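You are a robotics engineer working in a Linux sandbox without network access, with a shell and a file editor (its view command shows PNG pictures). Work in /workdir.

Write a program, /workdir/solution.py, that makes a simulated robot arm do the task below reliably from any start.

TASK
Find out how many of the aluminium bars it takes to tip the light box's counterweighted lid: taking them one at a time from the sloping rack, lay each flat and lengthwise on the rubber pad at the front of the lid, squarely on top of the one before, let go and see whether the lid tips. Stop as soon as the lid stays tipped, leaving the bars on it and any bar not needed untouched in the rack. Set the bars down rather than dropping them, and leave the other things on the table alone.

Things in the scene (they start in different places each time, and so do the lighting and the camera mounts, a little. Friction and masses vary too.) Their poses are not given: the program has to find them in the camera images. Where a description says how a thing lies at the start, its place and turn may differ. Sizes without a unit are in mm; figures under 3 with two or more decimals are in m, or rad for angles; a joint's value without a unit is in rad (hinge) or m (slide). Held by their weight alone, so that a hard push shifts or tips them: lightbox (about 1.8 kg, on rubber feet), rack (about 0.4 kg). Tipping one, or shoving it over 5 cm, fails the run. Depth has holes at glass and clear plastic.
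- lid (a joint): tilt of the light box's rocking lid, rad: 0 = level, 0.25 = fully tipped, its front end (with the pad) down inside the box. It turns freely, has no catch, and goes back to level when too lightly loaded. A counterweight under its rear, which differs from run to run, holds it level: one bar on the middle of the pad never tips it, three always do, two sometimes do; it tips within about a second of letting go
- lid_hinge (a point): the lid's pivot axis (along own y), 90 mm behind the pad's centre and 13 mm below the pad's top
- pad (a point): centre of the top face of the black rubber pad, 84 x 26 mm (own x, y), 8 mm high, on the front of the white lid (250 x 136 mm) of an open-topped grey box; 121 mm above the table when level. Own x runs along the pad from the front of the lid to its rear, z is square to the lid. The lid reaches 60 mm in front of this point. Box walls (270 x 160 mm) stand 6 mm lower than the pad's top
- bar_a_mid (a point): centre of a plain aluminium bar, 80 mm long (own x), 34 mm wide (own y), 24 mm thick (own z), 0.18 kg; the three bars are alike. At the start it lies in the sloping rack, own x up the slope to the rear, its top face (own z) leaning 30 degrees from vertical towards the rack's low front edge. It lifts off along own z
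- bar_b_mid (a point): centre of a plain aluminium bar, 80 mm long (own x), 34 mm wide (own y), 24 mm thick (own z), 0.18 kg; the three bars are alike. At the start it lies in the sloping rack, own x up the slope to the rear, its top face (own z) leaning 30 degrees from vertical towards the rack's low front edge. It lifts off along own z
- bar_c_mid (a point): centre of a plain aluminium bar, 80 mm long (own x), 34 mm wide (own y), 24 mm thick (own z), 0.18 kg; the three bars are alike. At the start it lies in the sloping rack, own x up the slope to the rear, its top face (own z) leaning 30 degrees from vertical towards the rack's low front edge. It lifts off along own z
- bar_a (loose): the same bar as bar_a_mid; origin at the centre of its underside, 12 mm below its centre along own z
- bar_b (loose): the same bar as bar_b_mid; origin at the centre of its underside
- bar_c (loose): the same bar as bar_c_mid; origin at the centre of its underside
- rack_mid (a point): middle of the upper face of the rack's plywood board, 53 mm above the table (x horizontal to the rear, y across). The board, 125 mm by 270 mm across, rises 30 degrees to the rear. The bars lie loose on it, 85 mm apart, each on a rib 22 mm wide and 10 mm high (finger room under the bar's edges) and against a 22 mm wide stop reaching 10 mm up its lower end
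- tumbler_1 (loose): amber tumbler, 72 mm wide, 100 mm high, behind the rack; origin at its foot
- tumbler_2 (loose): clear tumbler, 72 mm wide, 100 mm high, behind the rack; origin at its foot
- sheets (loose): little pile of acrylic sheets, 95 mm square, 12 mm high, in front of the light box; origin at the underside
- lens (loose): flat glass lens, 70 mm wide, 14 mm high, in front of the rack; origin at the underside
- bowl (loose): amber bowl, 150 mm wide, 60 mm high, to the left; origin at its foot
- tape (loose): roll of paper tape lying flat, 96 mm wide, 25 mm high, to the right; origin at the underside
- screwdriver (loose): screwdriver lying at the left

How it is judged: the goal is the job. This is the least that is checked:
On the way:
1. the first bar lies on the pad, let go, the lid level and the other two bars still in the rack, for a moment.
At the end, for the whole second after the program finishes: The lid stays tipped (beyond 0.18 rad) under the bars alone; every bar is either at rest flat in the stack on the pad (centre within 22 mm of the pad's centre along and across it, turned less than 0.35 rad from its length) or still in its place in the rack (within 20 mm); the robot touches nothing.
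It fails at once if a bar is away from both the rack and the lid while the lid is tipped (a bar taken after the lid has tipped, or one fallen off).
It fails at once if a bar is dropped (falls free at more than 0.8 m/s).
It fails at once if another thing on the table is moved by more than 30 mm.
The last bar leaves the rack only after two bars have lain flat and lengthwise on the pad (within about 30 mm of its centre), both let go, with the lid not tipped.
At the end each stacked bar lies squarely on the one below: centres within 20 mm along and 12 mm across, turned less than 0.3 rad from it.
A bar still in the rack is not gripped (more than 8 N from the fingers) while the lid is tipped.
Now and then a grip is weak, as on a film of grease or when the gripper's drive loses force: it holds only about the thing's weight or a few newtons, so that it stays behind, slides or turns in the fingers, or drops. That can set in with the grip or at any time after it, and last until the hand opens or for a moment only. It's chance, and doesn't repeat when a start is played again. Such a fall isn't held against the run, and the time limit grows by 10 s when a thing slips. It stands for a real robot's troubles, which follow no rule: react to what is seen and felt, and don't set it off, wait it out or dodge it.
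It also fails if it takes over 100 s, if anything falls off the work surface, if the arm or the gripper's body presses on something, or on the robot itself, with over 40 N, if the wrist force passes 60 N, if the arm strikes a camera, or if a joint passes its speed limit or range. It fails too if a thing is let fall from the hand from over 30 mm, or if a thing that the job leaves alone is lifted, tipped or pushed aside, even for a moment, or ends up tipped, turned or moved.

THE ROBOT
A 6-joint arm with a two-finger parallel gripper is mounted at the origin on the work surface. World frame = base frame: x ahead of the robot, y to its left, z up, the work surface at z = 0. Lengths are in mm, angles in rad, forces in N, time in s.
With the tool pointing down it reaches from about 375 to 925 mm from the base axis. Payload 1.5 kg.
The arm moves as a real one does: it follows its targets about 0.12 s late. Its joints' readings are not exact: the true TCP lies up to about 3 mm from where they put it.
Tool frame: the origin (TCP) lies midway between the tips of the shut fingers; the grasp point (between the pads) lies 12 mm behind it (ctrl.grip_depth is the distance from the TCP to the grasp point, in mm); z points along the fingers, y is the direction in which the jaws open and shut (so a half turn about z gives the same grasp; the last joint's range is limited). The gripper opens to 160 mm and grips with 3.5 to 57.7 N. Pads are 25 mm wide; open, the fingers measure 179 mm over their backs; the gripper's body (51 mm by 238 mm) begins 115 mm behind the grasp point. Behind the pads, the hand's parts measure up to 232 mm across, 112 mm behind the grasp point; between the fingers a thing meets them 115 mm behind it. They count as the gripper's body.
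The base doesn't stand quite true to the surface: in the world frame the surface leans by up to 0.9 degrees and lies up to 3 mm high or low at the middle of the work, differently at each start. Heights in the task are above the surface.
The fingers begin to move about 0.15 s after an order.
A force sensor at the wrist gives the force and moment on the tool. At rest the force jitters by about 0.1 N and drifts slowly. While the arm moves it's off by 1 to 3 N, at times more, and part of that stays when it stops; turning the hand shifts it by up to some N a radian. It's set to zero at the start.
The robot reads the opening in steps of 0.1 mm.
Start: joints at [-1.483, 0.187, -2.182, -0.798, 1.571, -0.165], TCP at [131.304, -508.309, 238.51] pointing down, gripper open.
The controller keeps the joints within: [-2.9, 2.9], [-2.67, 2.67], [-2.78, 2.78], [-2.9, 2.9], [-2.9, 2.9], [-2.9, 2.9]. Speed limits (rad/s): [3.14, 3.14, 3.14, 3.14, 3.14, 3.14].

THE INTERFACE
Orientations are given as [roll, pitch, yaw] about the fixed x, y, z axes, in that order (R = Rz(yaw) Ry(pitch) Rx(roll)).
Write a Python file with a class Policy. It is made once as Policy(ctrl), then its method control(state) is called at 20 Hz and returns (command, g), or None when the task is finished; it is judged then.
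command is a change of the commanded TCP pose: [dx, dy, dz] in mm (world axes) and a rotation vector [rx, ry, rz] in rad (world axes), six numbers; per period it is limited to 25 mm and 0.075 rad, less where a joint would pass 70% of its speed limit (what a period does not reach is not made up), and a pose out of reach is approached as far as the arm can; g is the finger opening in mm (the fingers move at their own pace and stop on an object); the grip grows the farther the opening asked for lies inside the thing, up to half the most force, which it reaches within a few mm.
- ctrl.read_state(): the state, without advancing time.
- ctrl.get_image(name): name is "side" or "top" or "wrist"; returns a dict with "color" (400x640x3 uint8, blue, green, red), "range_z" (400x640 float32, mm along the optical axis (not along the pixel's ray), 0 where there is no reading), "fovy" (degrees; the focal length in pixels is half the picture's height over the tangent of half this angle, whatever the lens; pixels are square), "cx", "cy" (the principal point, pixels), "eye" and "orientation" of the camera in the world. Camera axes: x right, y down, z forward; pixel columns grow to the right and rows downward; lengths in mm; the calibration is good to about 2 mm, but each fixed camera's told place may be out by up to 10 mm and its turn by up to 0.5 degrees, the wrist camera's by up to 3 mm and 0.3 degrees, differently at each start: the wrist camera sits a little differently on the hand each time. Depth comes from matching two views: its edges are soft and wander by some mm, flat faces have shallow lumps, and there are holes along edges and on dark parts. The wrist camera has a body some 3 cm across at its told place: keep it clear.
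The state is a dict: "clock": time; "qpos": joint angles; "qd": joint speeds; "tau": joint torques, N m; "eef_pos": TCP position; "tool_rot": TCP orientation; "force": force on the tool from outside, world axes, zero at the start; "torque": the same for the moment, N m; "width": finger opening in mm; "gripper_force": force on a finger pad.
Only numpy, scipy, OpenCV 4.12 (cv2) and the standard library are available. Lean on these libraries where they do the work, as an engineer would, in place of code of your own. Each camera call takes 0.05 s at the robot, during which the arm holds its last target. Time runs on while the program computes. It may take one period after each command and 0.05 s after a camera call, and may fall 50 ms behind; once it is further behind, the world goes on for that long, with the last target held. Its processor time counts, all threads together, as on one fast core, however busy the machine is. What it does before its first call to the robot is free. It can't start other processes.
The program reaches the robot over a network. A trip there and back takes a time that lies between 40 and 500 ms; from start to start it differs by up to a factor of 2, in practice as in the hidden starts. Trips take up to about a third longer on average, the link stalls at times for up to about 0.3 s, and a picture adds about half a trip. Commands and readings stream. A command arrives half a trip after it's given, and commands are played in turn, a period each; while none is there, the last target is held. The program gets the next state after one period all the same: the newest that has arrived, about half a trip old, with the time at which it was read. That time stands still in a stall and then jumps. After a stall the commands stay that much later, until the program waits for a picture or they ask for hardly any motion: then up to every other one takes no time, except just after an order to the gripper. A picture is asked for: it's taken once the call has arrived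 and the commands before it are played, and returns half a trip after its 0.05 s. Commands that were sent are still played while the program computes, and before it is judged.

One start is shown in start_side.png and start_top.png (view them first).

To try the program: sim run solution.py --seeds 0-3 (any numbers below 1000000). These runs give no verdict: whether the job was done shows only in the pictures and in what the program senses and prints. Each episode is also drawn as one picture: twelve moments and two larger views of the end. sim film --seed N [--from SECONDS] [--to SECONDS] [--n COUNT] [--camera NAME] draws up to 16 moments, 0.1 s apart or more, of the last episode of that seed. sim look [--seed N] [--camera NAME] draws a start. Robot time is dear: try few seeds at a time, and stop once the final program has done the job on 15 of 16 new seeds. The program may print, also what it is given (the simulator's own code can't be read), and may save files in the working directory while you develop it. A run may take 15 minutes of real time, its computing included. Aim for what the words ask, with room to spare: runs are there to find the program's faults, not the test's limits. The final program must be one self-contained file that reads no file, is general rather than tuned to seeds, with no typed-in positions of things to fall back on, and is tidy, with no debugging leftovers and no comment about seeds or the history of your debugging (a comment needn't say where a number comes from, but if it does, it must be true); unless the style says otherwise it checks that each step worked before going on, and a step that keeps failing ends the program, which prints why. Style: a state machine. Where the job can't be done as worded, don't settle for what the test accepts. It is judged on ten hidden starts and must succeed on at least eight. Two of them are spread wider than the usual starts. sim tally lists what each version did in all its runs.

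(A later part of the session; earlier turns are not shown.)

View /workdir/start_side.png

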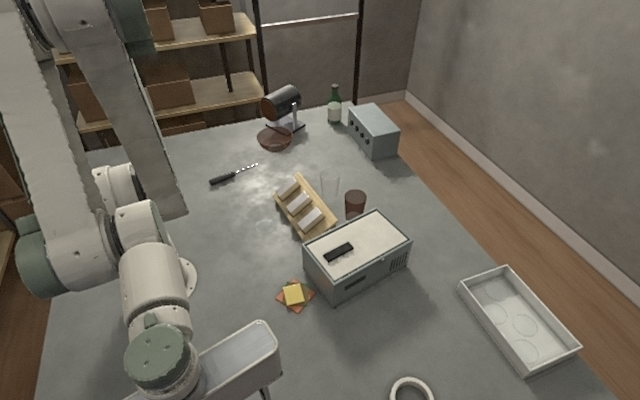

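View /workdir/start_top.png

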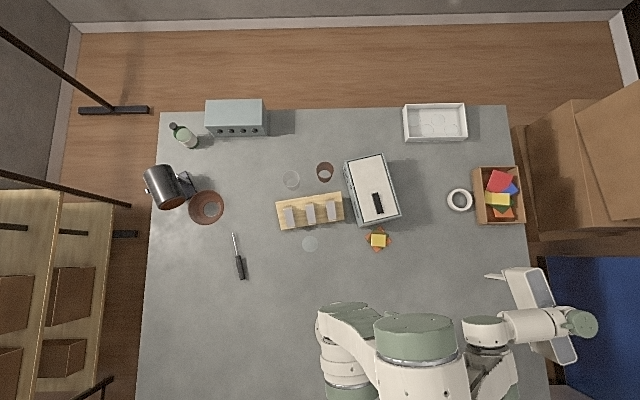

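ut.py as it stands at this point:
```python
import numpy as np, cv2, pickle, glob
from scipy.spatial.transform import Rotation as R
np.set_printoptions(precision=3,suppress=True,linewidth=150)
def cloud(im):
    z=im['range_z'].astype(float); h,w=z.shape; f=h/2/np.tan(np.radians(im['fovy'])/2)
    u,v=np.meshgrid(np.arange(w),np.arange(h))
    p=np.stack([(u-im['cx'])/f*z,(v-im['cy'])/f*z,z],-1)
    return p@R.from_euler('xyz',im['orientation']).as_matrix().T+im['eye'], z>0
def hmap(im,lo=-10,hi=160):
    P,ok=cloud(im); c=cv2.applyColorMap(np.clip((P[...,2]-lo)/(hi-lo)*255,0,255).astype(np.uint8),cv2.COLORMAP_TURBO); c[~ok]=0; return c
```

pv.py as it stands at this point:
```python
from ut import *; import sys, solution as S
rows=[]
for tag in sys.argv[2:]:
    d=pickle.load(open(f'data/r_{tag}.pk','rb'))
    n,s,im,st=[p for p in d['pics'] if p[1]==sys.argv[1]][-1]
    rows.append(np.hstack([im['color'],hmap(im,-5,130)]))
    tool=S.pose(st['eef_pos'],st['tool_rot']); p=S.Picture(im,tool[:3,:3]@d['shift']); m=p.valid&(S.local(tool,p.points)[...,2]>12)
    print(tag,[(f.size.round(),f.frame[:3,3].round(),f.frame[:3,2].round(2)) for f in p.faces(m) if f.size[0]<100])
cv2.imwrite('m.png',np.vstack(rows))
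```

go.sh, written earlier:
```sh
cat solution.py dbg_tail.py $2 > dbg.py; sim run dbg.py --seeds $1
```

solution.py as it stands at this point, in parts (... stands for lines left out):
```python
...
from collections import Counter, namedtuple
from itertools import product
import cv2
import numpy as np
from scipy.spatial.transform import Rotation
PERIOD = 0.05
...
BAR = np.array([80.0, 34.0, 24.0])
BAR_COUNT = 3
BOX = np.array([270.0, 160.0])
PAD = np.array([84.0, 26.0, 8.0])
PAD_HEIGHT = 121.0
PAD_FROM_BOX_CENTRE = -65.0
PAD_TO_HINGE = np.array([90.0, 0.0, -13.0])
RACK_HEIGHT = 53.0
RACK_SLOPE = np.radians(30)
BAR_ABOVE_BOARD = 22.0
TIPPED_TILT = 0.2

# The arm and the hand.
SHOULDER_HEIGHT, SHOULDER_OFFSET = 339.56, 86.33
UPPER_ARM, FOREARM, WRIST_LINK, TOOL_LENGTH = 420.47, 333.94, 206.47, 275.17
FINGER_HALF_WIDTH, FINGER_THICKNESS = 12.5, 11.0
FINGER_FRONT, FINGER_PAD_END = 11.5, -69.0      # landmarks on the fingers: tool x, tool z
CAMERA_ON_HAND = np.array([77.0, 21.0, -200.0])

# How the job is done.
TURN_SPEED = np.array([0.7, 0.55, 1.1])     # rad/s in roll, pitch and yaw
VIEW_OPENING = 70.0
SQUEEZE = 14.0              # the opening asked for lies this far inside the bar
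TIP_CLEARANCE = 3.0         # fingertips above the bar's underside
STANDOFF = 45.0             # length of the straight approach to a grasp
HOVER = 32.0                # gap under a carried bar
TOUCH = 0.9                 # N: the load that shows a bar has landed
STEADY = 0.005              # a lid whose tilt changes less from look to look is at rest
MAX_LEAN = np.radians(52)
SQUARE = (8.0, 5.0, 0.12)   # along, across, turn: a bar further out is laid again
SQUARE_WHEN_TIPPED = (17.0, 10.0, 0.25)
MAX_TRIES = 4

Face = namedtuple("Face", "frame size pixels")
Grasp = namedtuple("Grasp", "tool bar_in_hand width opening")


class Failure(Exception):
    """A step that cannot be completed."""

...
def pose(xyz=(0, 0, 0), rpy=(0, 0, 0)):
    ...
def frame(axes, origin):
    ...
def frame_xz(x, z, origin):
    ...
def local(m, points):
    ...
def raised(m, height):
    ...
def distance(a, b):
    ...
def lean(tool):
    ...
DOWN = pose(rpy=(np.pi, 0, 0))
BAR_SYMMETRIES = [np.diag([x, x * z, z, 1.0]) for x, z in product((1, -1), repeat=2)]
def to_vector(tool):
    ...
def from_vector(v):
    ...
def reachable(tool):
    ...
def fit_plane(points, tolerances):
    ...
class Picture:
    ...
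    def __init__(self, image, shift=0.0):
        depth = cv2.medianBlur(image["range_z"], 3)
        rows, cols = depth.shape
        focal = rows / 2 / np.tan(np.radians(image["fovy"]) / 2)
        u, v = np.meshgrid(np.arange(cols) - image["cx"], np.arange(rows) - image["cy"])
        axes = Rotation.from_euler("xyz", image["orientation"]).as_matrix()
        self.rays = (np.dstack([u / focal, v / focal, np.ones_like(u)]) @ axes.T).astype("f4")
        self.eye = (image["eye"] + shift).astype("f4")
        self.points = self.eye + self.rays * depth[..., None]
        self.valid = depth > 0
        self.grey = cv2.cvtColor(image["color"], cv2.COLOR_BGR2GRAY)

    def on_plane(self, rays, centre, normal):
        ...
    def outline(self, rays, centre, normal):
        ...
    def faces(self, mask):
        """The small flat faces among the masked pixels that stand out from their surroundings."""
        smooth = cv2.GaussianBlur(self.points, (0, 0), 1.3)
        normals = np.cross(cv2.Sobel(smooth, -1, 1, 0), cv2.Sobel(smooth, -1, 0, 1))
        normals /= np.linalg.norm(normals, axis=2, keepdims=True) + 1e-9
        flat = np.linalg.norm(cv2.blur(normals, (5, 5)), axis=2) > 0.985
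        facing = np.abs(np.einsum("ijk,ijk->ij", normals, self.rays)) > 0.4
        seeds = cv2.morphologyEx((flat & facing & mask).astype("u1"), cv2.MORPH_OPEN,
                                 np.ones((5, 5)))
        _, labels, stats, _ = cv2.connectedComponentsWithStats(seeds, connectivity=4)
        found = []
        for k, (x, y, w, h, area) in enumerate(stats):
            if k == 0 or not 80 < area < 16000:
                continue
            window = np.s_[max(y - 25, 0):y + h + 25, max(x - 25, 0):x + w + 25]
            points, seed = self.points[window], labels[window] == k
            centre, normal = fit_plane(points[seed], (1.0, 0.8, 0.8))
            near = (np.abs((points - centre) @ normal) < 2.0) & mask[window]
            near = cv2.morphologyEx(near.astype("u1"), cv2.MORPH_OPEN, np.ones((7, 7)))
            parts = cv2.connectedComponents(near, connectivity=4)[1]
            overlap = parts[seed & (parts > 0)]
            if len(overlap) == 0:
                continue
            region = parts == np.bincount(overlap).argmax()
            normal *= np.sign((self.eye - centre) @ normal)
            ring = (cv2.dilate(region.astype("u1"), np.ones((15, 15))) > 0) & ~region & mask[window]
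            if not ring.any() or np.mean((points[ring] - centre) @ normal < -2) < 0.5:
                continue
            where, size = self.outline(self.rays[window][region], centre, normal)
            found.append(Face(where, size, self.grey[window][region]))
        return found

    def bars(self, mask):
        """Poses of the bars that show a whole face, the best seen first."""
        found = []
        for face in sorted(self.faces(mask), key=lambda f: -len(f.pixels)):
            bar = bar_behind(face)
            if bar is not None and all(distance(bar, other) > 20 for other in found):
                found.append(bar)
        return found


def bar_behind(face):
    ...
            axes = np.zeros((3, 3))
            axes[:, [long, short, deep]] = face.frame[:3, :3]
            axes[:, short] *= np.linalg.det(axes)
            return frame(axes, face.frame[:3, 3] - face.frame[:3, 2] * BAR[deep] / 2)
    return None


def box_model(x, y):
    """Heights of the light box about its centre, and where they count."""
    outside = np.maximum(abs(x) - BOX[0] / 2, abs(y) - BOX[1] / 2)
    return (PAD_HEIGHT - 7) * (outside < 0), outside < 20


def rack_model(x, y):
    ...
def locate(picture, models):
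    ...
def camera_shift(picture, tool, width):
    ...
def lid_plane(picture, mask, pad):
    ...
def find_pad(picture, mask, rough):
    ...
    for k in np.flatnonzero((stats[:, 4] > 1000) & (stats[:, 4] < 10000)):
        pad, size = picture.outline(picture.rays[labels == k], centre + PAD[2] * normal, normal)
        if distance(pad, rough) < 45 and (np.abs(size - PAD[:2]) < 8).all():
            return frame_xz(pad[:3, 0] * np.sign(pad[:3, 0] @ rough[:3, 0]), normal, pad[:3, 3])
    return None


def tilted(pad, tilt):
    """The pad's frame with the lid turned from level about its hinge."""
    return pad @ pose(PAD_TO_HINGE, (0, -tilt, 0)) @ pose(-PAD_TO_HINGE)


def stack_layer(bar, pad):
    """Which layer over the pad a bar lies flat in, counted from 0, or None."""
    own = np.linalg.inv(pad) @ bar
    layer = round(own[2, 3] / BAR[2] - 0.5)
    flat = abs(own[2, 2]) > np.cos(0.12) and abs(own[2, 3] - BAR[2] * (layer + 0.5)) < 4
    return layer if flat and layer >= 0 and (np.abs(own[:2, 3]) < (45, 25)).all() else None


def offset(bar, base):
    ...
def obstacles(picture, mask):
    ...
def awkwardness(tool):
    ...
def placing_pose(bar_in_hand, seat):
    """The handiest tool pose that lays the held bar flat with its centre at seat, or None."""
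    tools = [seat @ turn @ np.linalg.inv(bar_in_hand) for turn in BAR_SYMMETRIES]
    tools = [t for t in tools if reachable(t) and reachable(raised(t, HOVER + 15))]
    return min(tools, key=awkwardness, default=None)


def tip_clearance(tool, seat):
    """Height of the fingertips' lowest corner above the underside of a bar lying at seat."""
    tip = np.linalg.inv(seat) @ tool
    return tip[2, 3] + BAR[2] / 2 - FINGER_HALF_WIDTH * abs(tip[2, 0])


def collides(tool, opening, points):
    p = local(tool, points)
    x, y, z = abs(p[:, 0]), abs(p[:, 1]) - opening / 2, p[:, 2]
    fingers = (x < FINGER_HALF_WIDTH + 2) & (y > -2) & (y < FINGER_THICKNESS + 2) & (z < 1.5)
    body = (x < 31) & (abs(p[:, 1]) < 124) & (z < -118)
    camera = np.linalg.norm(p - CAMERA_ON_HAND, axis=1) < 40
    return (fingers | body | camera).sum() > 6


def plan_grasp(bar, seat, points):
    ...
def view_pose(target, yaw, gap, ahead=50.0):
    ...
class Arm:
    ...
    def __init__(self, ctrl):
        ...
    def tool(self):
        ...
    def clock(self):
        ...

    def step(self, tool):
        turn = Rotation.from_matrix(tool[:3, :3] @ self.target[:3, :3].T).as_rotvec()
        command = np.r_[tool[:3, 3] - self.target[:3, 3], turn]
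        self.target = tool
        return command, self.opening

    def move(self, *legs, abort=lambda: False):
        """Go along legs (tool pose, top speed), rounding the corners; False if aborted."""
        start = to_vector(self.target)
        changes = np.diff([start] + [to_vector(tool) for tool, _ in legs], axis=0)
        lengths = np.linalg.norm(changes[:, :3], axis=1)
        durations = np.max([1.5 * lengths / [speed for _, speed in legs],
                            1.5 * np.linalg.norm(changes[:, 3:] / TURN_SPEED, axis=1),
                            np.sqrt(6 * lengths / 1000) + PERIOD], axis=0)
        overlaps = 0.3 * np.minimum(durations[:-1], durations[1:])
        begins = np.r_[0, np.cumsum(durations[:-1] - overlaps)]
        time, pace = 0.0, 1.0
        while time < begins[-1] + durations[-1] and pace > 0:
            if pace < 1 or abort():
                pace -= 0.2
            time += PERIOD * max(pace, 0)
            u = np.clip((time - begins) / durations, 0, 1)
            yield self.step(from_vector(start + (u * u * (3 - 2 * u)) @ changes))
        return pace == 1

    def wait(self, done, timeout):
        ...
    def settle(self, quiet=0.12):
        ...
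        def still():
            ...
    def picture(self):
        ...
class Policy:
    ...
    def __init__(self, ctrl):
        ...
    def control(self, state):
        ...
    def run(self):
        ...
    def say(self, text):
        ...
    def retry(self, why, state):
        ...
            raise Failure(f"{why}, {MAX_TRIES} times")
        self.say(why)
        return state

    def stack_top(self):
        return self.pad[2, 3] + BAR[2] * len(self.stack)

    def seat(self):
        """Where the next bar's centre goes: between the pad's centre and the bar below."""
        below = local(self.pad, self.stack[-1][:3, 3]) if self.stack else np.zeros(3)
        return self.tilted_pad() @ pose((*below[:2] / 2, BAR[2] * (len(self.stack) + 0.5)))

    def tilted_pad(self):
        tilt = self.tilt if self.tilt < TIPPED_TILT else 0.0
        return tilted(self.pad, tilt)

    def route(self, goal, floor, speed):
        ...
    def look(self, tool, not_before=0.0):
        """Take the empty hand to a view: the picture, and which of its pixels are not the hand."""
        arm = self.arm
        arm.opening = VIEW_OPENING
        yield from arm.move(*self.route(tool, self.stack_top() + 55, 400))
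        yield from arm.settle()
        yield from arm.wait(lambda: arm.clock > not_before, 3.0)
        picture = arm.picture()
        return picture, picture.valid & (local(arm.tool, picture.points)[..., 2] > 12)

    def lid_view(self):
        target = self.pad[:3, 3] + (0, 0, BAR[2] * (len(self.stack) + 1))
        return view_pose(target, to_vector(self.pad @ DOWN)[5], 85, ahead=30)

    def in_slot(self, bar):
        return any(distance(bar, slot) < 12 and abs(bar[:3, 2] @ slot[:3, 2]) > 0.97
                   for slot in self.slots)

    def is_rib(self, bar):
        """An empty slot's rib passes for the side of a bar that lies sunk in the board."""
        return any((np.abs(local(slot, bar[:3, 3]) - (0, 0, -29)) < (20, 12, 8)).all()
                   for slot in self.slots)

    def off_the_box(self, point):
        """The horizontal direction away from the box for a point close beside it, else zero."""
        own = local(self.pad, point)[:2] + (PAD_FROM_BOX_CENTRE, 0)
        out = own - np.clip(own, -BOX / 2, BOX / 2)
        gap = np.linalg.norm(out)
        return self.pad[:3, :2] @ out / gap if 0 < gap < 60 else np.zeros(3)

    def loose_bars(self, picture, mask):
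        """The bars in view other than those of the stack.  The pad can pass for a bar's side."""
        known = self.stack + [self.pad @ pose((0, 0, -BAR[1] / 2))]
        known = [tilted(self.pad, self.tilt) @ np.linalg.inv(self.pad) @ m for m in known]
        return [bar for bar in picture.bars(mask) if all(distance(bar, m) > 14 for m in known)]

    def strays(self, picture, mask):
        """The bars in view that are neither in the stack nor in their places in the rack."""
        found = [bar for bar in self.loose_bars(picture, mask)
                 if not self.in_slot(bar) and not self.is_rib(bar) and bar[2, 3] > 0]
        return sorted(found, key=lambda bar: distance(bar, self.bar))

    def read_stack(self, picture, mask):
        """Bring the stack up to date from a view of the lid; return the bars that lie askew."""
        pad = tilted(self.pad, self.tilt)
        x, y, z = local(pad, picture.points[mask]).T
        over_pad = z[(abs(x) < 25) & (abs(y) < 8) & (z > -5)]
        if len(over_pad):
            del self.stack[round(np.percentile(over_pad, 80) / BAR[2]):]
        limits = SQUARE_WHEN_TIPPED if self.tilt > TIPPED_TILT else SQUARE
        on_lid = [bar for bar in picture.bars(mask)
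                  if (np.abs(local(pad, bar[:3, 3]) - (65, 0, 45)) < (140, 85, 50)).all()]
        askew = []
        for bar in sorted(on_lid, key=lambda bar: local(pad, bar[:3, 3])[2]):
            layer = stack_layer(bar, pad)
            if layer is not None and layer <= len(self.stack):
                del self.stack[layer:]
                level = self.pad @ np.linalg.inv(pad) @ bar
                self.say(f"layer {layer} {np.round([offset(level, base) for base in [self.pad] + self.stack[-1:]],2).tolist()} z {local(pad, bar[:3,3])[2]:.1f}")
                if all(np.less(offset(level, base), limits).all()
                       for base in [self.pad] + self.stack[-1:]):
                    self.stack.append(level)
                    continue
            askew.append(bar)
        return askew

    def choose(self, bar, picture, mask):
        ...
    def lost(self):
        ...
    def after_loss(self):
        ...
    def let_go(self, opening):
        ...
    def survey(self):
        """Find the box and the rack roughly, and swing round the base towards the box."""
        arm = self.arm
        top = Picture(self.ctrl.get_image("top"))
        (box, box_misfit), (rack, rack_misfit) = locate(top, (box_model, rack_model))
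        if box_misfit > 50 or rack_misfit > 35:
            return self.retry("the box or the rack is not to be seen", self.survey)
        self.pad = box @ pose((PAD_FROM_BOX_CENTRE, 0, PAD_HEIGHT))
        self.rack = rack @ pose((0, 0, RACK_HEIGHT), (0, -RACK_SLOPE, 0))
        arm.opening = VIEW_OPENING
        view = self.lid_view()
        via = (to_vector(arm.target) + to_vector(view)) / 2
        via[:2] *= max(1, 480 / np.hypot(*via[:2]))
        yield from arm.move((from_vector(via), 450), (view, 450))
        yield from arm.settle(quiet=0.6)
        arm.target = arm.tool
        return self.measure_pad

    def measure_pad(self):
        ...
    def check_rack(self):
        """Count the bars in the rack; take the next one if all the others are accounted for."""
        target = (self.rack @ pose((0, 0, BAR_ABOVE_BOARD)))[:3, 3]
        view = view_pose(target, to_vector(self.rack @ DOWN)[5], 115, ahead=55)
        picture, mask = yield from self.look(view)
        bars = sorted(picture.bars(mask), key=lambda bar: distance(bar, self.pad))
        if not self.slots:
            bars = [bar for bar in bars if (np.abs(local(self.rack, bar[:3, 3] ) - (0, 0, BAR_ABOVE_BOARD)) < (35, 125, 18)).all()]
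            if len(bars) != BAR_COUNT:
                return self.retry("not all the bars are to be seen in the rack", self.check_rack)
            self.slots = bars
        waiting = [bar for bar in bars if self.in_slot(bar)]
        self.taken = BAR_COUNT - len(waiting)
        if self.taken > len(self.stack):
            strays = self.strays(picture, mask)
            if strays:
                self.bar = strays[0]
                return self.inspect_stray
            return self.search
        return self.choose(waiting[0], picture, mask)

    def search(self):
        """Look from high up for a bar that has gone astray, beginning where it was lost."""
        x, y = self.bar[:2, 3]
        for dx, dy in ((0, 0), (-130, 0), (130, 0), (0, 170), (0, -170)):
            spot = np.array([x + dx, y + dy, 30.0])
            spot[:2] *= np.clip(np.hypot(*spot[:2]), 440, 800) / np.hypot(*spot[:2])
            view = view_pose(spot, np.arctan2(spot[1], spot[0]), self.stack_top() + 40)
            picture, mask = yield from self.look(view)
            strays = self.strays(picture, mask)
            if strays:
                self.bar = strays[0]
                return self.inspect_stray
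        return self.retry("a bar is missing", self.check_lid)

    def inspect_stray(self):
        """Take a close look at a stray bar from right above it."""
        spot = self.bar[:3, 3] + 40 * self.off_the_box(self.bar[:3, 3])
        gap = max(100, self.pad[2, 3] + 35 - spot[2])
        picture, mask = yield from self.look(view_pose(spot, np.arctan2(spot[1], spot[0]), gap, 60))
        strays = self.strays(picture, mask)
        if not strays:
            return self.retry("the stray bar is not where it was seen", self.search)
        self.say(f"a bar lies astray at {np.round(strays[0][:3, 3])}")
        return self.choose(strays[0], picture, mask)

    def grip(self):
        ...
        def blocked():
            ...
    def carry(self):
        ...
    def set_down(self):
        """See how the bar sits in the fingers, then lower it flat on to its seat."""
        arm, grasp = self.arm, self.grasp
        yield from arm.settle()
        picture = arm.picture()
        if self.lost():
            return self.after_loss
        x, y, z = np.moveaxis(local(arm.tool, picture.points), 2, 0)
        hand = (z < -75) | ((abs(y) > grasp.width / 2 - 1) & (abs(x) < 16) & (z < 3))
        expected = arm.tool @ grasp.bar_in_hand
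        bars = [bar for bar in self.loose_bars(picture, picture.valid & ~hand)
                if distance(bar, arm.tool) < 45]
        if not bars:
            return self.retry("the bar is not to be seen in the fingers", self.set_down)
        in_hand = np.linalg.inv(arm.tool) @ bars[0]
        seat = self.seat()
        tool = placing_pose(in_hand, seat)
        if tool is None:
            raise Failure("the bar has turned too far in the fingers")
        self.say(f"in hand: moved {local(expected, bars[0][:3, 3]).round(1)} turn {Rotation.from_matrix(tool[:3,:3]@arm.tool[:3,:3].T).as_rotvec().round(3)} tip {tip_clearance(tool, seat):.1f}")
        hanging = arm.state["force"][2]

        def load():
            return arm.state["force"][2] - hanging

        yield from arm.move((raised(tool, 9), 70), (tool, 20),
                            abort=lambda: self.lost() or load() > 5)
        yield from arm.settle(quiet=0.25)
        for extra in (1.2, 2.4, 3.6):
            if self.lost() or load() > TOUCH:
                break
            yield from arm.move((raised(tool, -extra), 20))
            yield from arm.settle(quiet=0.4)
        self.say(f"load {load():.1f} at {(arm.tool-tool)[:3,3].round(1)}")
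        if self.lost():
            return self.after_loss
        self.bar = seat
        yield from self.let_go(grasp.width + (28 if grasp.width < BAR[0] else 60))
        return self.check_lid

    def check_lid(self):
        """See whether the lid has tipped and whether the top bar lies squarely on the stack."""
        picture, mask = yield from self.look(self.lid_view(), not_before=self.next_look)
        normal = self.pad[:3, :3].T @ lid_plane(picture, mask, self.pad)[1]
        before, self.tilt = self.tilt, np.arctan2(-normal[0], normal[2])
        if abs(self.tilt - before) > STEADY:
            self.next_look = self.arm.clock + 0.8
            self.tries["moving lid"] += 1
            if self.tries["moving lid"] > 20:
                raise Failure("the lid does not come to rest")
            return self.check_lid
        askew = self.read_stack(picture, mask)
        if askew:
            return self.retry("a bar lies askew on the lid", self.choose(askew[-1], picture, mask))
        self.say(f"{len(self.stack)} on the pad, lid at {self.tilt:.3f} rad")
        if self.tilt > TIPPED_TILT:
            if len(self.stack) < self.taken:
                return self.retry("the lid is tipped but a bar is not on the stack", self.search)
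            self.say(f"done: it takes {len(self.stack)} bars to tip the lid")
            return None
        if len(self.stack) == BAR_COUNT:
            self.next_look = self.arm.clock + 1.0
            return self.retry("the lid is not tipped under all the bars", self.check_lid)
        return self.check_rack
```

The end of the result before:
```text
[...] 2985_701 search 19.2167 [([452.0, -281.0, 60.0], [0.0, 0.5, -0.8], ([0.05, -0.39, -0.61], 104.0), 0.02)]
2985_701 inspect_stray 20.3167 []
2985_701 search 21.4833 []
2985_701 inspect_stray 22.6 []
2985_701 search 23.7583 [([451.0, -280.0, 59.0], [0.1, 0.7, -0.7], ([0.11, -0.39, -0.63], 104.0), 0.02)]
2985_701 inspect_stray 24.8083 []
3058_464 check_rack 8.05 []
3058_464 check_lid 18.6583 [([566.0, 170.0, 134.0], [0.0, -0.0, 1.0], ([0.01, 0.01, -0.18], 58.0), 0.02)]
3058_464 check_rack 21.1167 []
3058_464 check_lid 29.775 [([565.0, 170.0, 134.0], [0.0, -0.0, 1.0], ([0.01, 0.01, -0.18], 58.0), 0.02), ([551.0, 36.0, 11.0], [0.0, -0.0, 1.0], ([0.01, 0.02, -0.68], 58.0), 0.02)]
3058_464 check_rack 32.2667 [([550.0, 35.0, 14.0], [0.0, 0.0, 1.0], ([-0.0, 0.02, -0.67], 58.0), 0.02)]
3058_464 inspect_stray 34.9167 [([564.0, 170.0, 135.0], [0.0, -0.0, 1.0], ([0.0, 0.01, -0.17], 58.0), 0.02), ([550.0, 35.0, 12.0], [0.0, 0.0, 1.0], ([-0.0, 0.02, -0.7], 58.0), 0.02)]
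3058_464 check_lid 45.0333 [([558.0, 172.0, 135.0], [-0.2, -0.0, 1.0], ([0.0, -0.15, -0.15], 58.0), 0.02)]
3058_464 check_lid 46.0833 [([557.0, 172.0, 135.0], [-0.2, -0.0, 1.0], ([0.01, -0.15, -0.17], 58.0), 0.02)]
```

```bash
cd /workdir; cat > pv.py <<'E'
from ut import *; import sys, solution as S
rows=[]
for a in sys.argv[1:]:
    tag,t=a.split('@')
    d=pickle.load(open(f'data/r_{tag}.pk','rb'))
    n,s,im,st=min(d['pics'],key=lambda p:abs(p[3]['clock']-float(t)))
    rows.append(np.hstack([im['color'],hmap(im,-5,200)]))
    tool=S.pose(st['eef_pos'],st['tool_rot']); p=S.Picture(im,tool[:3,:3]@d['shift']); m=p.valid&(S.local(tool,p.points)[...,2]>12)
    print(a,s,[(f.size.round().tolist(),f.frame[:3,3].round().tolist(),f.frame[:3,2].round(2).tolist()) for f in p.faces(m) if f.size[0]<110])
cv2.imwrite('m.png',np.vstack(rows))
E
python3 pv.py 2985_701@16.8 2985_701@19.2 3262_665@20.8 3262_665@27.3
```

View /workdir/m.png

```text
2985_701@16.8 check_rack [([41.0, 33.0], [512.0, -293.0, 86.0], [0.71, -0.5, 0.49]), ([40.0, 32.0], [559.0, -223.0, 87.0], [0.72, -0.51, 0.48]), ([80.0, 25.0], [583.0, -135.0, 60.0], [-0.4, 0.31, 0.86]), ([80.0, 33.0], [477.0, -268.0, 82.0], [-0.42, 0.29, 0.86]), ([78.0, 34.0], [525.0, -200.0, 82.0], [-0.41, 0.29, 0.86]), ([32.0, 29.0], [501.0, 65.0, 10.0], [-0.13, -0.99, -0.0]), ([43.0, 39.0], [500.0, 83.0, 21.0], [0.0, 0.02, 1.0])]
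2985_701@19.2 search [([82.0, 22.0], [583.0, -135.0, 60.0], [-0.4, 0.31, 0.86]), ([41.0, 33.0], [560.0, -223.0, 87.0], [0.72, -0.49, 0.49]), ([80.0, 34.0], [525.0, -199.0, 82.0], [-0.42, 0.28, 0.87]), ([41.0, 35.0], [512.0, -293.0, 87.0], [0.73, -0.48, 0.49]), ([56.0, 25.0], [500.0, -264.0, 81.0], [0.58, 0.82, 0.04]), ([81.0, 35.0], [478.0, -268.0, 82.0], [-0.41, 0.3, 0.86]), ([36.0, 26.0], [474.0, -248.0, 61.0], [0.55, 0.83, 0.04]), ([49.0, 32.0], [494.0, 65.0, 9.0], [-0.2, -0.98, -0.03]), ([19.0, 17.0], [522.0, 91.0, 101.0], [-0.28, -0.96, -0.02])]
3262_665@20.8 search [([83.0, 29.0], [582.0, -104.0, 120.0], [0.01, 0.0, 1.0]), ([80.0, 38.0], [554.0, -11.0, 22.0], [0.01, 0.0, 1.0]), ([83.0, 22.0], [515.0, 129.0, 60.0], [-0.46, -0.16, 0.87]), ([42.0, 35.0], [514.0, 222.0, 86.0], [0.82, 0.33, 0.47]), ([42.0, 34.0], [484.0, 296.0, 86.0], [0.83, 0.3, 0.48]), ([79.0, 34.0], [474.0, 207.0, 82.0], [-0.46, -0.19, 0.87]), ([80.0, 27.0], [455.0, 269.0, 73.0], [0.36, -0.93, 0.01]), ([79.0, 36.0], [445.0, 282.0, 82.0], [-0.46, -0.19, 0.87]), ([63.0, 51.0], [435.0, -87.0, 11.0], [0.01, 0.0, 1.0]), ([72.0, 14.0], [282.0, 375.0, 22.0], [0.15, -0.6, 0.79])]
3262_665@27.3 inspect_stray [([78.0, 38.0], [554.0, -12.0, 23.0], [0.01, -0.0, 1.0]), ([83.0, 22.0], [515.0, 129.0, 60.0], [-0.45, -0.19, 0.87]), ([42.0, 34.0], [513.0, 222.0, 86.0], [0.8, 0.33, 0.5]), ([45.0, 36.0], [484.0, 297.0, 86.0], [0.82, 0.31, 0.48]), ([80.0, 27.0], [455.0, 269.0, 73.0], [0.35, -0.94, -0.01]), ([79.0, 34.0], [474.0, 207.0, 82.0], [-0.46, -0.18, 0.87]), ([80.0, 35.0], [445.0, 282.0, 82.0], [-0.47, -0.16, 0.87]), ([62.0, 50.0], [435.0, -87.0, 12.0], [0.01, 0.01, 1.0]), ([65.0, 15.0], [284.0, 374.0, 21.0], [0.12, -0.65, 0.75]), ([44.0, 16.0], [265.0, 374.0, 24.0], [-0.0, -0.27, 0.96])]
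```

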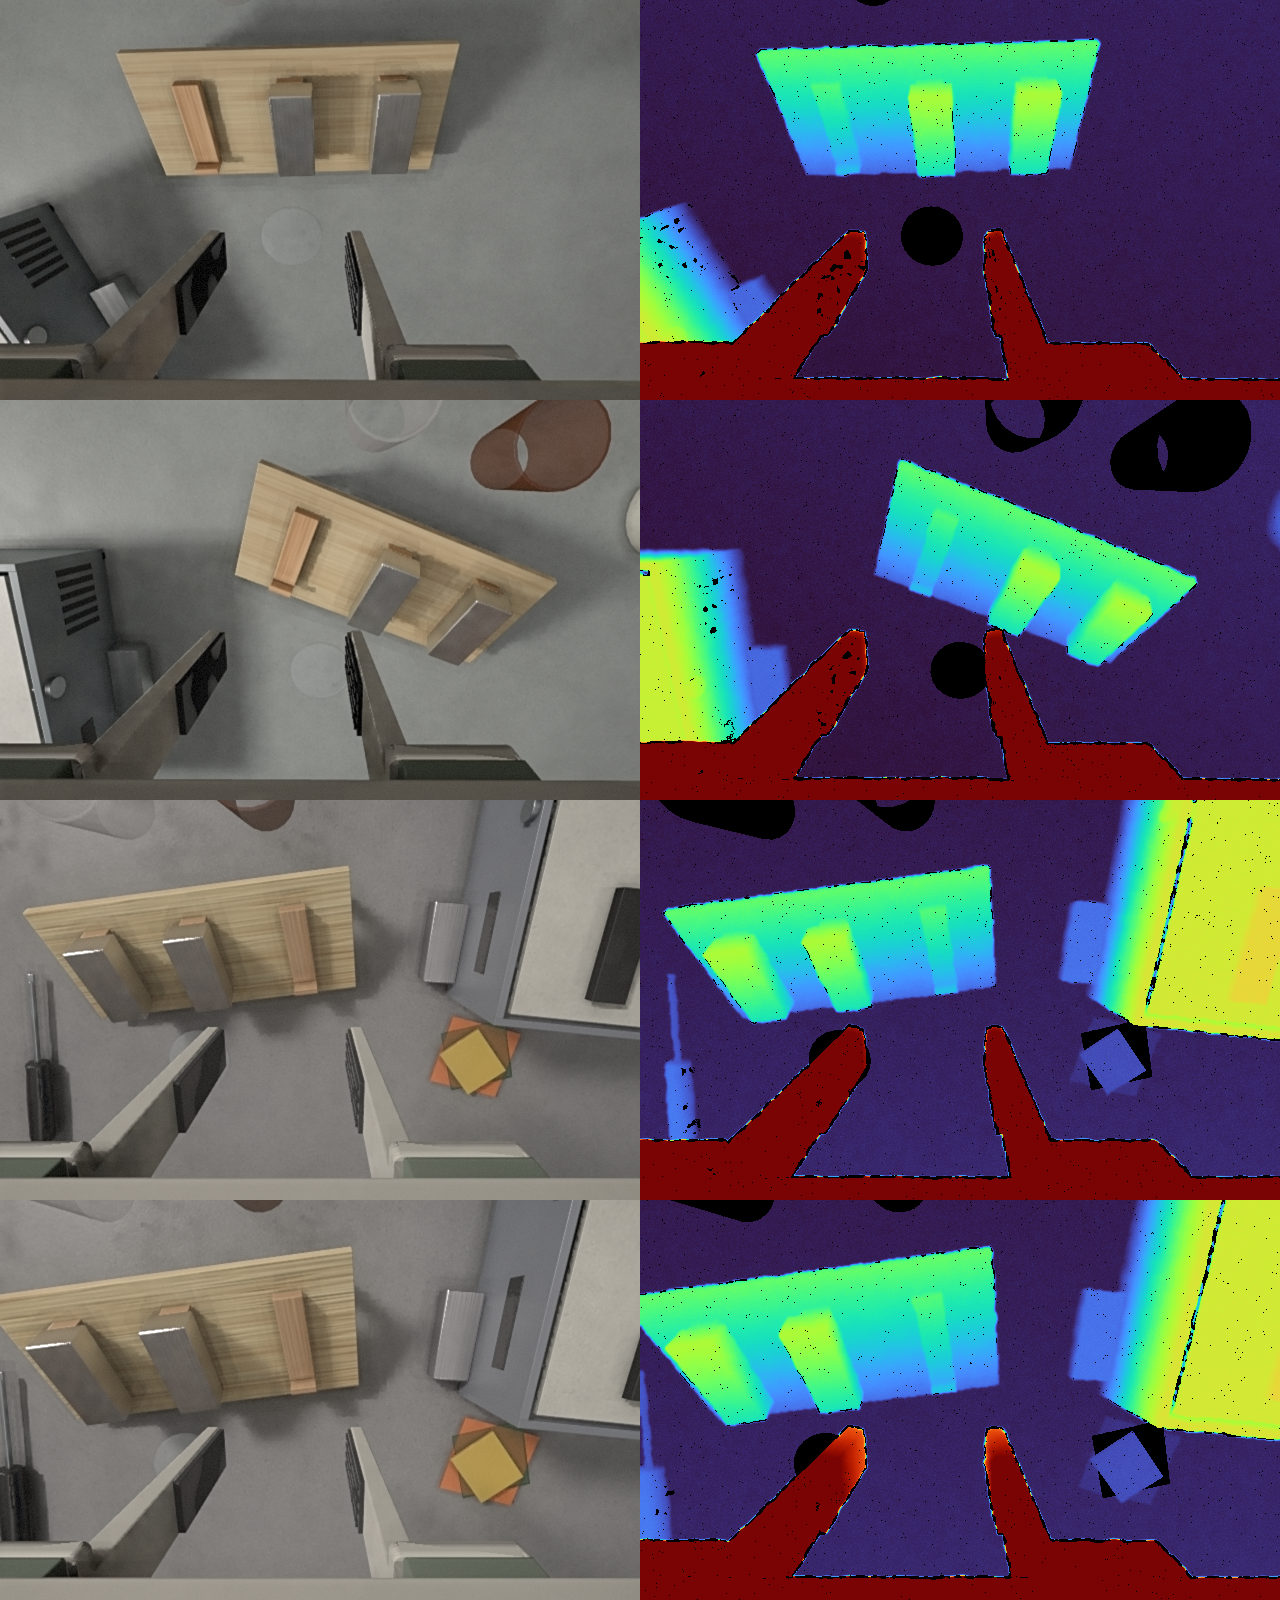

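```bash
cd /workdir; python3 - <<'E'
s=open('solution.py').read()
def rep(a,b):
    global s
    assert s.count(a)==1,(s.count(a),a); s=s.replace(a,b)
a=s.index('    def bars(self, mask)'); b=s.index('def box_model')
s=s[:a]+'''    def agreement(self, bar, mask):
        """The share of the pixels a bar at this pose would cover that show the depth it gives."""
        keep = mask[::2, ::2] & (np.linalg.norm(np.cross(self.rays[::2, ::2], bar[:3, 3] - self.eye), axis=2) < 70)
        rays, depth = self.rays[::2, ::2][keep] @ bar[:3, :3], self.depth[::2, ::2][keep]
        walls = (np.multiply.outer((-1, 1), BAR / 2) - local(bar, self.eye))[:, None] / (rays + 1e-9)
        entry, leaving = walls.min(0).max(1), walls.max(0).min(1)
        covered = leaving - entry > 3
        return np.mean(np.abs(depth - entry)[covered] < 3.5) if covered.any() else 0.0

    def bars(self, mask):
        """Poses of the bars that show a whole face, the best seen first."""
        guesses = [(self.agreement(bar, mask), face.area, bar)
                   for face in self.faces(mask) for bar in bars_behind(face)]
        found = []
        for agreement, _, bar in sorted(guesses, key=lambda g: -g[0] * g[1]):
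            if agreement > 0.7 and all(distance(bar, other) > 20 for other in found):
                found.append(bar)
        return found


def bars_behind(face):
    """The poses of a bar that this could be a face of."""
    for long, short, deep in ((0, 1, 2), (0, 2, 1), (1, 2, 0)):
        if (np.abs(face.size - BAR[[long, short]] + 1) < (8, 7)).all():
            axes = np.zeros((3, 3))
            axes[:, [long, short, deep]] = face.frame[:3, :3]
            axes[:, short] *= np.linalg.det(axes)
            yield frame(axes, face.frame[:3, 3] - face.frame[:3, 2] * BAR[deep] / 2)


'''+s[b:]
rep('"frame size pixels"','"frame size area"')
rep('Face(where, size, self.grey[window][region])','Face(where, size, region.sum())')
rep('''        depth = cv2.medianBlur(image["range_z"], 3)
''','''        self.depth = depth = cv2.medianBlur(image["range_z"], 3)
''')
rep('VIEW_OPENING = 70.0','VIEW_OPENING = 140.0')
rep('''    def move(self, *legs, abort=lambda: False):
        """Go along legs (tool pose, top speed), rounding the corners; False if aborted."""
''','''    def move(self, *legs, abort=lambda: False, open_above=np.inf):
        """Go along legs (tool pose, top speed), rounding the corners; False if aborted.

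        The fingers open wide once they are higher than open_above.
        """
''')
rep('''            u = np.clip((time''','''            if self.target[2, 3] > open_above:
                self.opening = VIEW_OPENING
            u = np.clip((time''')
rep('''        arm.opening = VIEW_OPENING
        yield from arm.move(*self.route(tool, self.stack_top() + 55, 400))
''','''        floor = self.stack_top() + 55
        yield from arm.move(*self.route(tool, floor, 400), open_above=floor - 20)
''')
rep('max(100, self.pad[2, 3] + 35 - spot[2])','max(100, self.stack_top() + 55 - spot[2])')
open('solution.py','w').write(s)
E
cat > off3.py <<'E'
from ut import *; import sys, solution as S, time
for tag in sys.argv[1:]:
    d=pickle.load(open(f'data/r_{tag}.pk','rb'))
    for n,s,im,st in d['pics'][2:]:
        tool=S.pose(st['eef_pos'],st['tool_rot']); p=S.Picture(im,tool[:3,:3]@d['shift']); x,y,z=np.moveaxis(S.local(tool,p.points),2,0); m=p.valid&(z>12)
        if s=='set_down': m=p.valid&~((z < -75) | ((abs(y) > 16) & (abs(x) < 16) & (z < 3)))
        t=time.time(); B=p.bars(m); t=time.time()-t
        print(tag,s,st['clock'],round(t,2),' '.join('%s%dx%d@%d,%d,%d:%.2f'%('*' if any(np.allclose(b,o) for o in B) else '',*f.size,*b[:3,3],p.agreement(b,m)) for f in p.faces(m) for b in S.bars_behind(f)))
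E
OMP_NUM_THREADS=1 python3 off3.py 3262_665 2985_701 3058_464 3229_583
```

```text
3262_665 check_rack 6.5667 0.04 *77x32@511,128,71:0.78 *76x32@480,209,71:0.78 *78x34@450,284,71:0.89
3262_665 set_down 13.0583 0.03 *34x19@696,-89,72:0.87 *84x25@581,-104,103:0.78 71x25@517,129,41:0.53
3262_665 check_lid 15.6417 0.03 *82x25@582,-105,103:0.98 82x24@523,131,44:0.62
3262_665 check_rack 17.775 0.04 *82x22@522,132,44:0.72 78x32@551,-6,10:0.39 *79x37@553,-11,10:0.99 *79x31@478,209,71:0.93 *79x35@450,284,71:0.93
3262_665 inspect_stray 19.575 0.06 *79x37@553,-11,10:0.96 *82x21@522,132,45:0.80 *79x34@479,208,71:0.84 79x26@450,280,73:0.39 79x26@449,284,73:0.92 *79x35@450,283,71:0.92
3262_665 search 20.8167 0.05 *82x28@582,-104,108:0.71 82x28@582,-104,103:0.70 *79x37@553,-11,10:0.96 *83x22@522,131,45:0.79 *79x34@479,208,71:0.88 79x27@451,280,72:0.41 79x27@449,284,72:0.94 *79x35@450,284,71:0.97
3262_665 inspect_stray 22.1583 0.05 *78x37@553,-12,10:0.94 *82x22@522,132,45:0.79 *79x34@479,208,71:0.88 79x26@450,280,73:0.40 79x26@449,284,73:0.92 *81x34@449,283,71:0.93
3262_665 search 23.45 0.05 *83x28@582,-104,108:0.71 83x28@582,-104,103:0.70 *79x36@552,-11,10:0.90 *82x21@522,132,45:0.78 *79x34@479,209,71:0.91 79x27@451,280,72:0.43 79x27@449,284,72:0.97 *78x35@450,283,71:0.86
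3262_665 inspect_stray 24.675 0.06 *78x37@553,-11,10:0.97 *83x21@522,132,45:0.79 *79x34@479,208,71:0.78 80x27@450,280,72:0.44 80x27@448,284,72:0.96 *80x35@449,283,71:0.92
3262_665 search 25.9917 0.06 82x28@582,-103,108:0.70 *82x28@582,-103,103:0.70 *77x37@553,-11,10:0.95 *82x22@522,131,45:0.78 *79x34@479,208,71:0.79 80x27@451,280,72:0.42 80x27@449,284,72:0.95 *80x35@449,284,71:0.99
3262_665 inspect_stray 27.275 0.06 *78x37@553,-11,10:0.96 *83x21@522,132,45:0.81 79x27@450,280,73:0.38 79x27@449,284,73:0.90 *79x34@479,208,71:0.86 *79x35@450,283,71:0.91
2985_701 check_rack 6.6417 0.03 *79x32@482,-271,71:0.89 *77x32@530,-203,71:0.87 *79x34@578,-131,71:0.85
2985_701 check_lid 14.7917 0.03 82x26@452,194,105:0.76 *82x26@452,194,100:0.98 *86x16@229,372,2:0.73
2985_701 check_rack 16.8 0.03 *80x24@589,-139,45:0.70 *79x32@482,-271,71:0.90 *77x33@530,-203,71:0.81 31x29@506,104,9:0.55
2985_701 inspect_stray 18.1083 0.04 *82x22@589,-139,45:0.80 *78x34@530,-203,71:0.85 76x26@485,-269,74:0.30 76x26@483,-273,74:0.81 *80x34@483,-271,72:0.86
2985_701 search 19.2167 0.05 *82x22@589,-140,45:0.78 *80x34@530,-202,71:0.87 *80x35@483,-271,71:0.85 36x26@452,-281,59:0.34
2985_701 inspect_stray 20.3167 0.04 *82x22@589,-139,45:0.81 *80x34@529,-203,71:0.95 77x27@485,-268,73:0.31 77x27@482,-273,73:0.84 *80x34@482,-271,71:0.90 *77x38@482,86,8:0.96
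2985_701 search 21.4833 0.04 *82x21@589,-139,45:0.79 *80x33@530,-203,71:0.85 *80x34@482,-271,71:0.89
2985_701 inspect_stray 22.6 0.04 *83x22@589,-139,45:0.82 *80x34@530,-202,71:0.87 77x26@485,-269,74:0.31 77x26@482,-273,74:0.69 *81x34@482,-271,71:0.96 *79x38@482,87,8:0.95
2985_701 search 23.7583 0.04 *83x21@589,-139,45:0.78 *79x34@530,-203,72:0.74 *80x34@483,-271,71:0.86 27x23@451,-280,58:0.25
2985_701 inspect_stray 24.8083 0.04 *83x22@589,-139,45:0.81 *79x34@530,-203,71:0.86 78x26@485,-269,74:0.30 78x26@482,-273,74:0.81 *80x34@483,-271,71:0.80 *78x38@483,86,8:0.92
3058_464 check_rack 8.05 0.03 *78x34@497,-103,73:0.85 *78x32@489,-182,72:0.90 *78x33@481,-266,72:0.89
3058_464 set_down 14.6917 0.03 86x26@508,-100,49:0.45 86x26@510,-100,45:0.53 31x25@564,170,168:0.86 *79x32@563,168,166:0.95
3058_464 check_lid 18.6583 0.03 *77x32@565,170,134:0.91 83x23@511,-101,45:0.61
3058_464 check_rack 21.1167 0.03 *81x22@510,-100,47:0.74 *78x32@489,-182,72:0.93 *78x32@481,-266,72:0.88
3058_464 check_lid 29.775 0.03 *77x32@550,36,11:0.88 *77x32@565,170,134:0.93 82x24@511,-100,45:0.57 80x24@502,-185,44:0.58
3058_464 check_rack 32.2667 0.03 *78x35@549,35,13:0.95 79x32@546,32,13:0.38 *81x22@509,-100,47:0.72 *82x21@502,-185,46:0.80 *77x33@481,-265,72:0.80
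3058_464 inspect_stray 34.9167 0.03 *80x22@564,170,134:0.99 *77x32@550,34,12:0.93 83x23@510,-102,46:0.67 83x24@502,-185,45:0.63
3058_464 set_down 41.075 0.03 83x24@510,-101,45:0.56 *79x32@565,169,190:0.94
3058_464 check_lid 45.0333 0.04 *77x32@557,172,134:0.88 82x23@511,-100,45:0.58 81x26@500,-185,48:0.52 81x26@502,-185,44:0.59
3058_464 check_lid 46.0833 0.03 *77x32@557,172,134:0.86 83x23@511,-100,45:0.57 82x25@501,-184,44:0.56
3229_583 check_rack 6.5583 0.04 *78x33@520,-204,75:0.93 *78x32@537,-121,75:0.93 *80x33@555,-37,75:0.93
3229_583 set_down 12.5333 0.04 82x23@568,-44,48:0.67 *79x25@538,-122,75:0.95 77x35@539,-120,74:0.89 *79x32@540,124,166:0.96
3229_583 check_lid 16.5083 0.04 *80x23@568,-43,47:0.75 79x27@538,-117,76:0.40 79x27@537,-122,76:0.86 *77x25@520,-204,75:0.97 *78x35@539,-121,74:0.96 *77x32@540,125,135:0.96
3229_583 check_rack 18.75 0.04 *81x23@566,-43,48:0.71 *78x32@538,-121,75:0.88 *78x33@521,-203,75:0.88
3229_583 set_down 24.775 0.04 82x23@568,-43,47:0.67 81x24@550,-126,48:0.61 *79x32@539,125,191:0.93
3229_583 check_lid 28.7083 0.04 81x22@550,-126,47:0.69 *78x22@568,-43,48:0.71 78x25@521,-204,75:0.94 *79x35@521,-203,73:0.97 *77x32@539,126,158:0.93
3229_583 check_rack 31.0833 0.04 *81x23@567,-43,49:0.73 *80x21@550,-126,49:0.80 *77x33@521,-203,75:0.89
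3229_583 set_down 37.6333 0.04 81x23@568,-43,48:0.67 81x24@550,-126,47:0.64 *79x32@540,126,215:0.93
3229_583 check_lid 43.1833 0.04 79x22@568,-42,47:0.70 *81x23@550,-127,47:0.71 80x24@533,-208,48:0.59 *79x32@526,129,158:0.92
3229_583 check_lid 44.2417 0.04 *80x23@550,-127,47:0.71 81x23@533,-209,48:0.64 *80x21@568,-43,48:0.72 *79x31@526,129,158:0.92
```

```bash
cd /workdir; python3 - <<'E'
s=open('solution.py').read()
def rep(a,b):
    global s
    assert s.count(a)==1,(s.count(a),a); s=s.replace(a,b)
rep('[covered] < 3.5)','[covered] < 4.0)')
rep('agreement > 0.7 and','agreement > 0.62 and')
rep('TIPPED_TILT = 0.2','TIPPED_TILT = 0.18')
rep('(17.0, 10.0, 0.25)','(18.0, 11.0, 0.27)')
rep('''    def seat(self):''','''    def seat(self, tilt=0.0):''')
rep('''self.tilted_pad() @ pose((*below[:2] / 2, BAR[2] * (len(self.stack) + 0.5)))

    def tilted_pad(self):
        tilt = self.tilt if self.tilt < TIPPED_TILT else 0.0
        return tilted(self.pad, tilt)
''','''tilted(self.pad, tilt) @ pose((*below[:2] / 2, BAR[2] * (len(self.stack) + 0.5)))
''')
rep('''def tilted(''','''def lid_tilt(picture, mask, pad):
    normal = pad[:3, :3].T @ lid_plane(picture, mask, pad)[1]
    return np.arctan2(-normal[0], normal[2])


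def tilted(''')
rep('''        normal = self.pad[:3, :3].T @ lid_plane(picture, mask, self.pad)[1]
        before, self.tilt = self.tilt, np.arctan2(-normal[0], normal[2])
''','''        before, self.tilt = self.tilt, lid_tilt(picture, mask, self.pad)
''')
a=s.index('    def is_rib('); b=s.index('    def off_the_box')
s=s[:a]+'''    def is_scenery(self, bar):
        """The pad, a rib and the like pass for the face of a bar sunk in what they stand on."""
        x, y, z = local(tilted(self.pad, self.tilt), bar[:3, 3])
        in_box = abs(x + PAD_FROM_BOX_CENTRE) < BOX[0] / 2 and abs(y) < BOX[1] / 2 and z < -4
        in_board = any((np.abs(local(slot, bar[:3, 3]) - (0, 0, -29)) < (20, 12, 8)).all()
                       for slot in self.slots)
        return in_box or in_board or underside(bar, self.pad) < -PAD_HEIGHT - 8

'''+s[b:]
a=s.index('    def loose_bars('); b=s.index('    def read_stack')
s=s[:a]+'''    def loose_bars(self, picture, mask):
        """The bars in view that are neither in the stack nor in their places in the rack."""
        lid_motion = tilted(self.pad, self.tilt) @ np.linalg.inv(self.pad)
        found = [bar for bar in picture.bars(mask)
                 if not self.in_slot(bar) and not self.is_scenery(bar)
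                 and all(distance(bar, lid_motion @ laid) > 14 for laid in self.stack)]
        return sorted(found, key=lambda bar: distance(bar, self.bar))

'''+s[b:]
s=s.replace('self.strays(','self.loose_bars(')
a=s.index('def tip_clearance('); b=s.index('def collides')
s=s[:a]+'''def landing_pose(bar_in_hand, seat):
    """Like placing_pose, but a bar that has turned too far to be held flat lands end first."""
    for give in sorted(np.linspace(-0.4, 0.4, 17), key=abs):
        centre = pose(bar_in_hand[:3, 3])
        tool = placing_pose(centre @ pose(rpy=(0, give, 0)) @ np.linalg.inv(centre) @ bar_in_hand, seat)
        if tool is not None:
            return raised(tool, -BAR[2] / 2 - underside(tool @ bar_in_hand, seat))
    return None


'''+s[b:]
rep('''def stack_layer(''','''def underside(bar, base):
    """Height of a bar's lowest corner in the frame base."""
    own = np.linalg.inv(base) @ bar
    return own[2, 3] - np.abs(own[2, :3]) @ BAR / 2


def stack_layer(''')
rep('''        bars = [bar for bar in self.loose_bars(picture, picture.valid & ~hand)
                if distance(bar, arm.tool) < 45]''','''        self.tilt = lid_tilt(picture, picture.valid & (z > 12), self.pad)
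        bars = [bar for bar in self.loose_bars(picture, picture.valid & ~hand)
                if distance(bar, arm.tool) < 45]''')
rep('''        seat = self.seat()
        tool = placing_pose(in_hand, seat)''','''        seat = self.seat(self.tilt)
        tool = landing_pose(in_hand, seat)''')
rep(' tip {tip_clearance(tool, seat):.1f}','')
open('solution.py','w').write(s)
E
(cat inj.py; echo "FRAC=(0.0,0.6);WHICH=[0,1]") > i1.py; sh go.sh 8-11 i1.py | grep -v -E "load|layer"
```

```text
seed 8: ran (88.9 s, 1.45 s of it while the program computed)
  peaks (forces smoothed over 0.04 s; joint_speed as a share of its limit): {'wrist_N': 6.95, 'joint_speed': 0.38}
  printed:
    [ 14.2 s] in hand: moved [-0.3  0.4  0.3] turn [ 0.003 -0.006  0.011]
    [ 18.2 s] 1 on the pad, lid at -0.000 rad
    INJECT 25.5333 0.53 [532.  85. 182.]
    [ 27.6 s] the bar slipped from the fingers
    [ 29.0 s] 1 on the pad, lid at -0.000 rad
    [ 41.9 s] a bar lies astray at [501. 135.  12.]
    [ 48.6 s] the bar slipped from the fingers
    [ 51.8 s] 1 on the pad, lid at -0.000 rad
    [ 57.4 s] a bar lies astray at [501. 135.  12.]
    [ 64.7 s] in hand: moved [ 0.  -1.1  0.3] turn [-0.011 -0.004  0.001]
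    [ 70.9 s] 2 on the pad, lid at -0.000 rad
    [ 80.2 s] in hand: moved [ 0.2 -0.   0.3] turn [ 0.004 -0.003  0.015]
    [ 87.4 s] 3 on the pad, lid at 0.250 rad
    [ 87.4 s] done: it takes 3 bars to tip the lid
    tag 3030_766 shift [-0.7  1.6  0.7] pad [481.01, 230.98, 120.66, -0.0, 0.01, 0.15] rack [617.5, -97.5, 53.0, -0.0, -0.52, -0.14]
seed 9: ran (27.44 s, 0.95 s of it while the program computed)
  peaks (forces smoothed over 0.04 s; joint_speed as a share of its limit): {'wrist_N': 2.37, 'joint_speed': 0.43}
  printed:
    INJECT 10.9333 0.13 [510.  94. 157.]
    [ 13.1 s] the bar slipped from the fingers
    [ 14.6 s] 0 on the pad, lid at 0.000 rad
    [ 18.4 s] a bar lies astray at [521.   5.  16.]
    [ 18.4 s] no free grasp on the bar
    [ 20.9 s] a bar lies astray at [520.   5.  16.]
    [ 20.9 s] no free grasp on the bar
    [ 23.4 s] a bar lies astray at [521.   5.  16.]
    [ 23.4 s] no free grasp on the bar
    [ 25.9 s] a bar lies astray at [521.   5.  16.]
    [ 25.9 s] giving up in inspect_stray: no free grasp on the bar, 4 times
    tag 3262_665 shift [-1.2 -0.8  0.5] pad [582.12, -104.69, 119.97, -0.0, 0.01, 0.14] rack [507.5, 217.5, 53.0, -0.0, -0.52, 0.35]
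seed 10: ran (48.1 s, 0.97 s of it while the program computed)
  peaks (forces smoothed over 0.04 s; joint_speed as a share of its limit): {'wrist_N': 5.81, 'joint_speed': 0.46}
  printed:
    [ 14.8 s] in hand: moved [0.7 0.3 0.4] turn [ 0.005 -0.    -0.004]
    [ 18.8 s] 1 on the pad, lid at -0.000 rad
    INJECT 26.0833 0.27 [504. -74. 183.]
    [ 28.5 s] the bar slipped from the fingers
    [ 30.0 s] 1 on the pad, lid at -0.000 rad
    [ 34.6 s] a bar lies astray at [528. -14.  12.]
    [ 40.8 s] in hand: moved [ 0.4 -0.6  0.9] turn [-0.015  0.008  0.009]
    [ 46.7 s] 2 on the pad, lid at 0.250 rad
    [ 46.7 s] done: it takes 2 bars to tip the lid
    tag 3058_464 shift [ 0.6  2.6 -2. ] pad [565.19, 169.21, 122.28, 0.01, 0.01, -0.17] rack [502.5, -182.5, 53.0, -0.0, -0.52, -0.07]
seed 11: ran (52.03 s, 0.87 s of it while the program computed)
  peaks (forces smoothed over 0.04 s; joint_speed as a share of its limit): {'wrist_N': 5.71, 'joint_speed': 0.4}
  printed:
    [ 12.9 s] in hand: moved [-0.3 -0.2  0. ] turn [-0.002  0.009  0.01 ]
    [ 16.8 s] 1 on the pad, lid at 0.001 rad
    INJECT 23.5583 0.09 [ 514. -164.  178.]
    [ 25.7 s] the bar slipped from the fingers
    [ 27.1 s] 1 on the pad, lid at 0.001 rad
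    [ 31.2 s] a bar lies astray at [537. -42.  14.]
    [ 43.5 s] in hand: moved [ 0.1 -1.1  2. ] turn [-0.01  -0.009 -0.007]
    [ 50.6 s] 2 on the pad, lid at 0.251 rad
    [ 50.6 s] done: it takes 2 bars to tip the lid
    tag 2985_701 shift [ 0.7 -0.5 -0.5] pad [452.88, 194.48, 116.99, -0.01, -0.0, -0.23] rack [532.5, -207.5, 53.0, -0.0, -0.52, -0.63]
seed 8 drawn, picture: /workdir/pics/film_22_8.png
seed 9 drawn, picture: /workdir/pics/film_22_9.png
seed 10 drawn, picture: /workdir/pics/film_22_10.png
seed 11 drawn, picture: /workdir/pics/film_22_11.png
4 run
```

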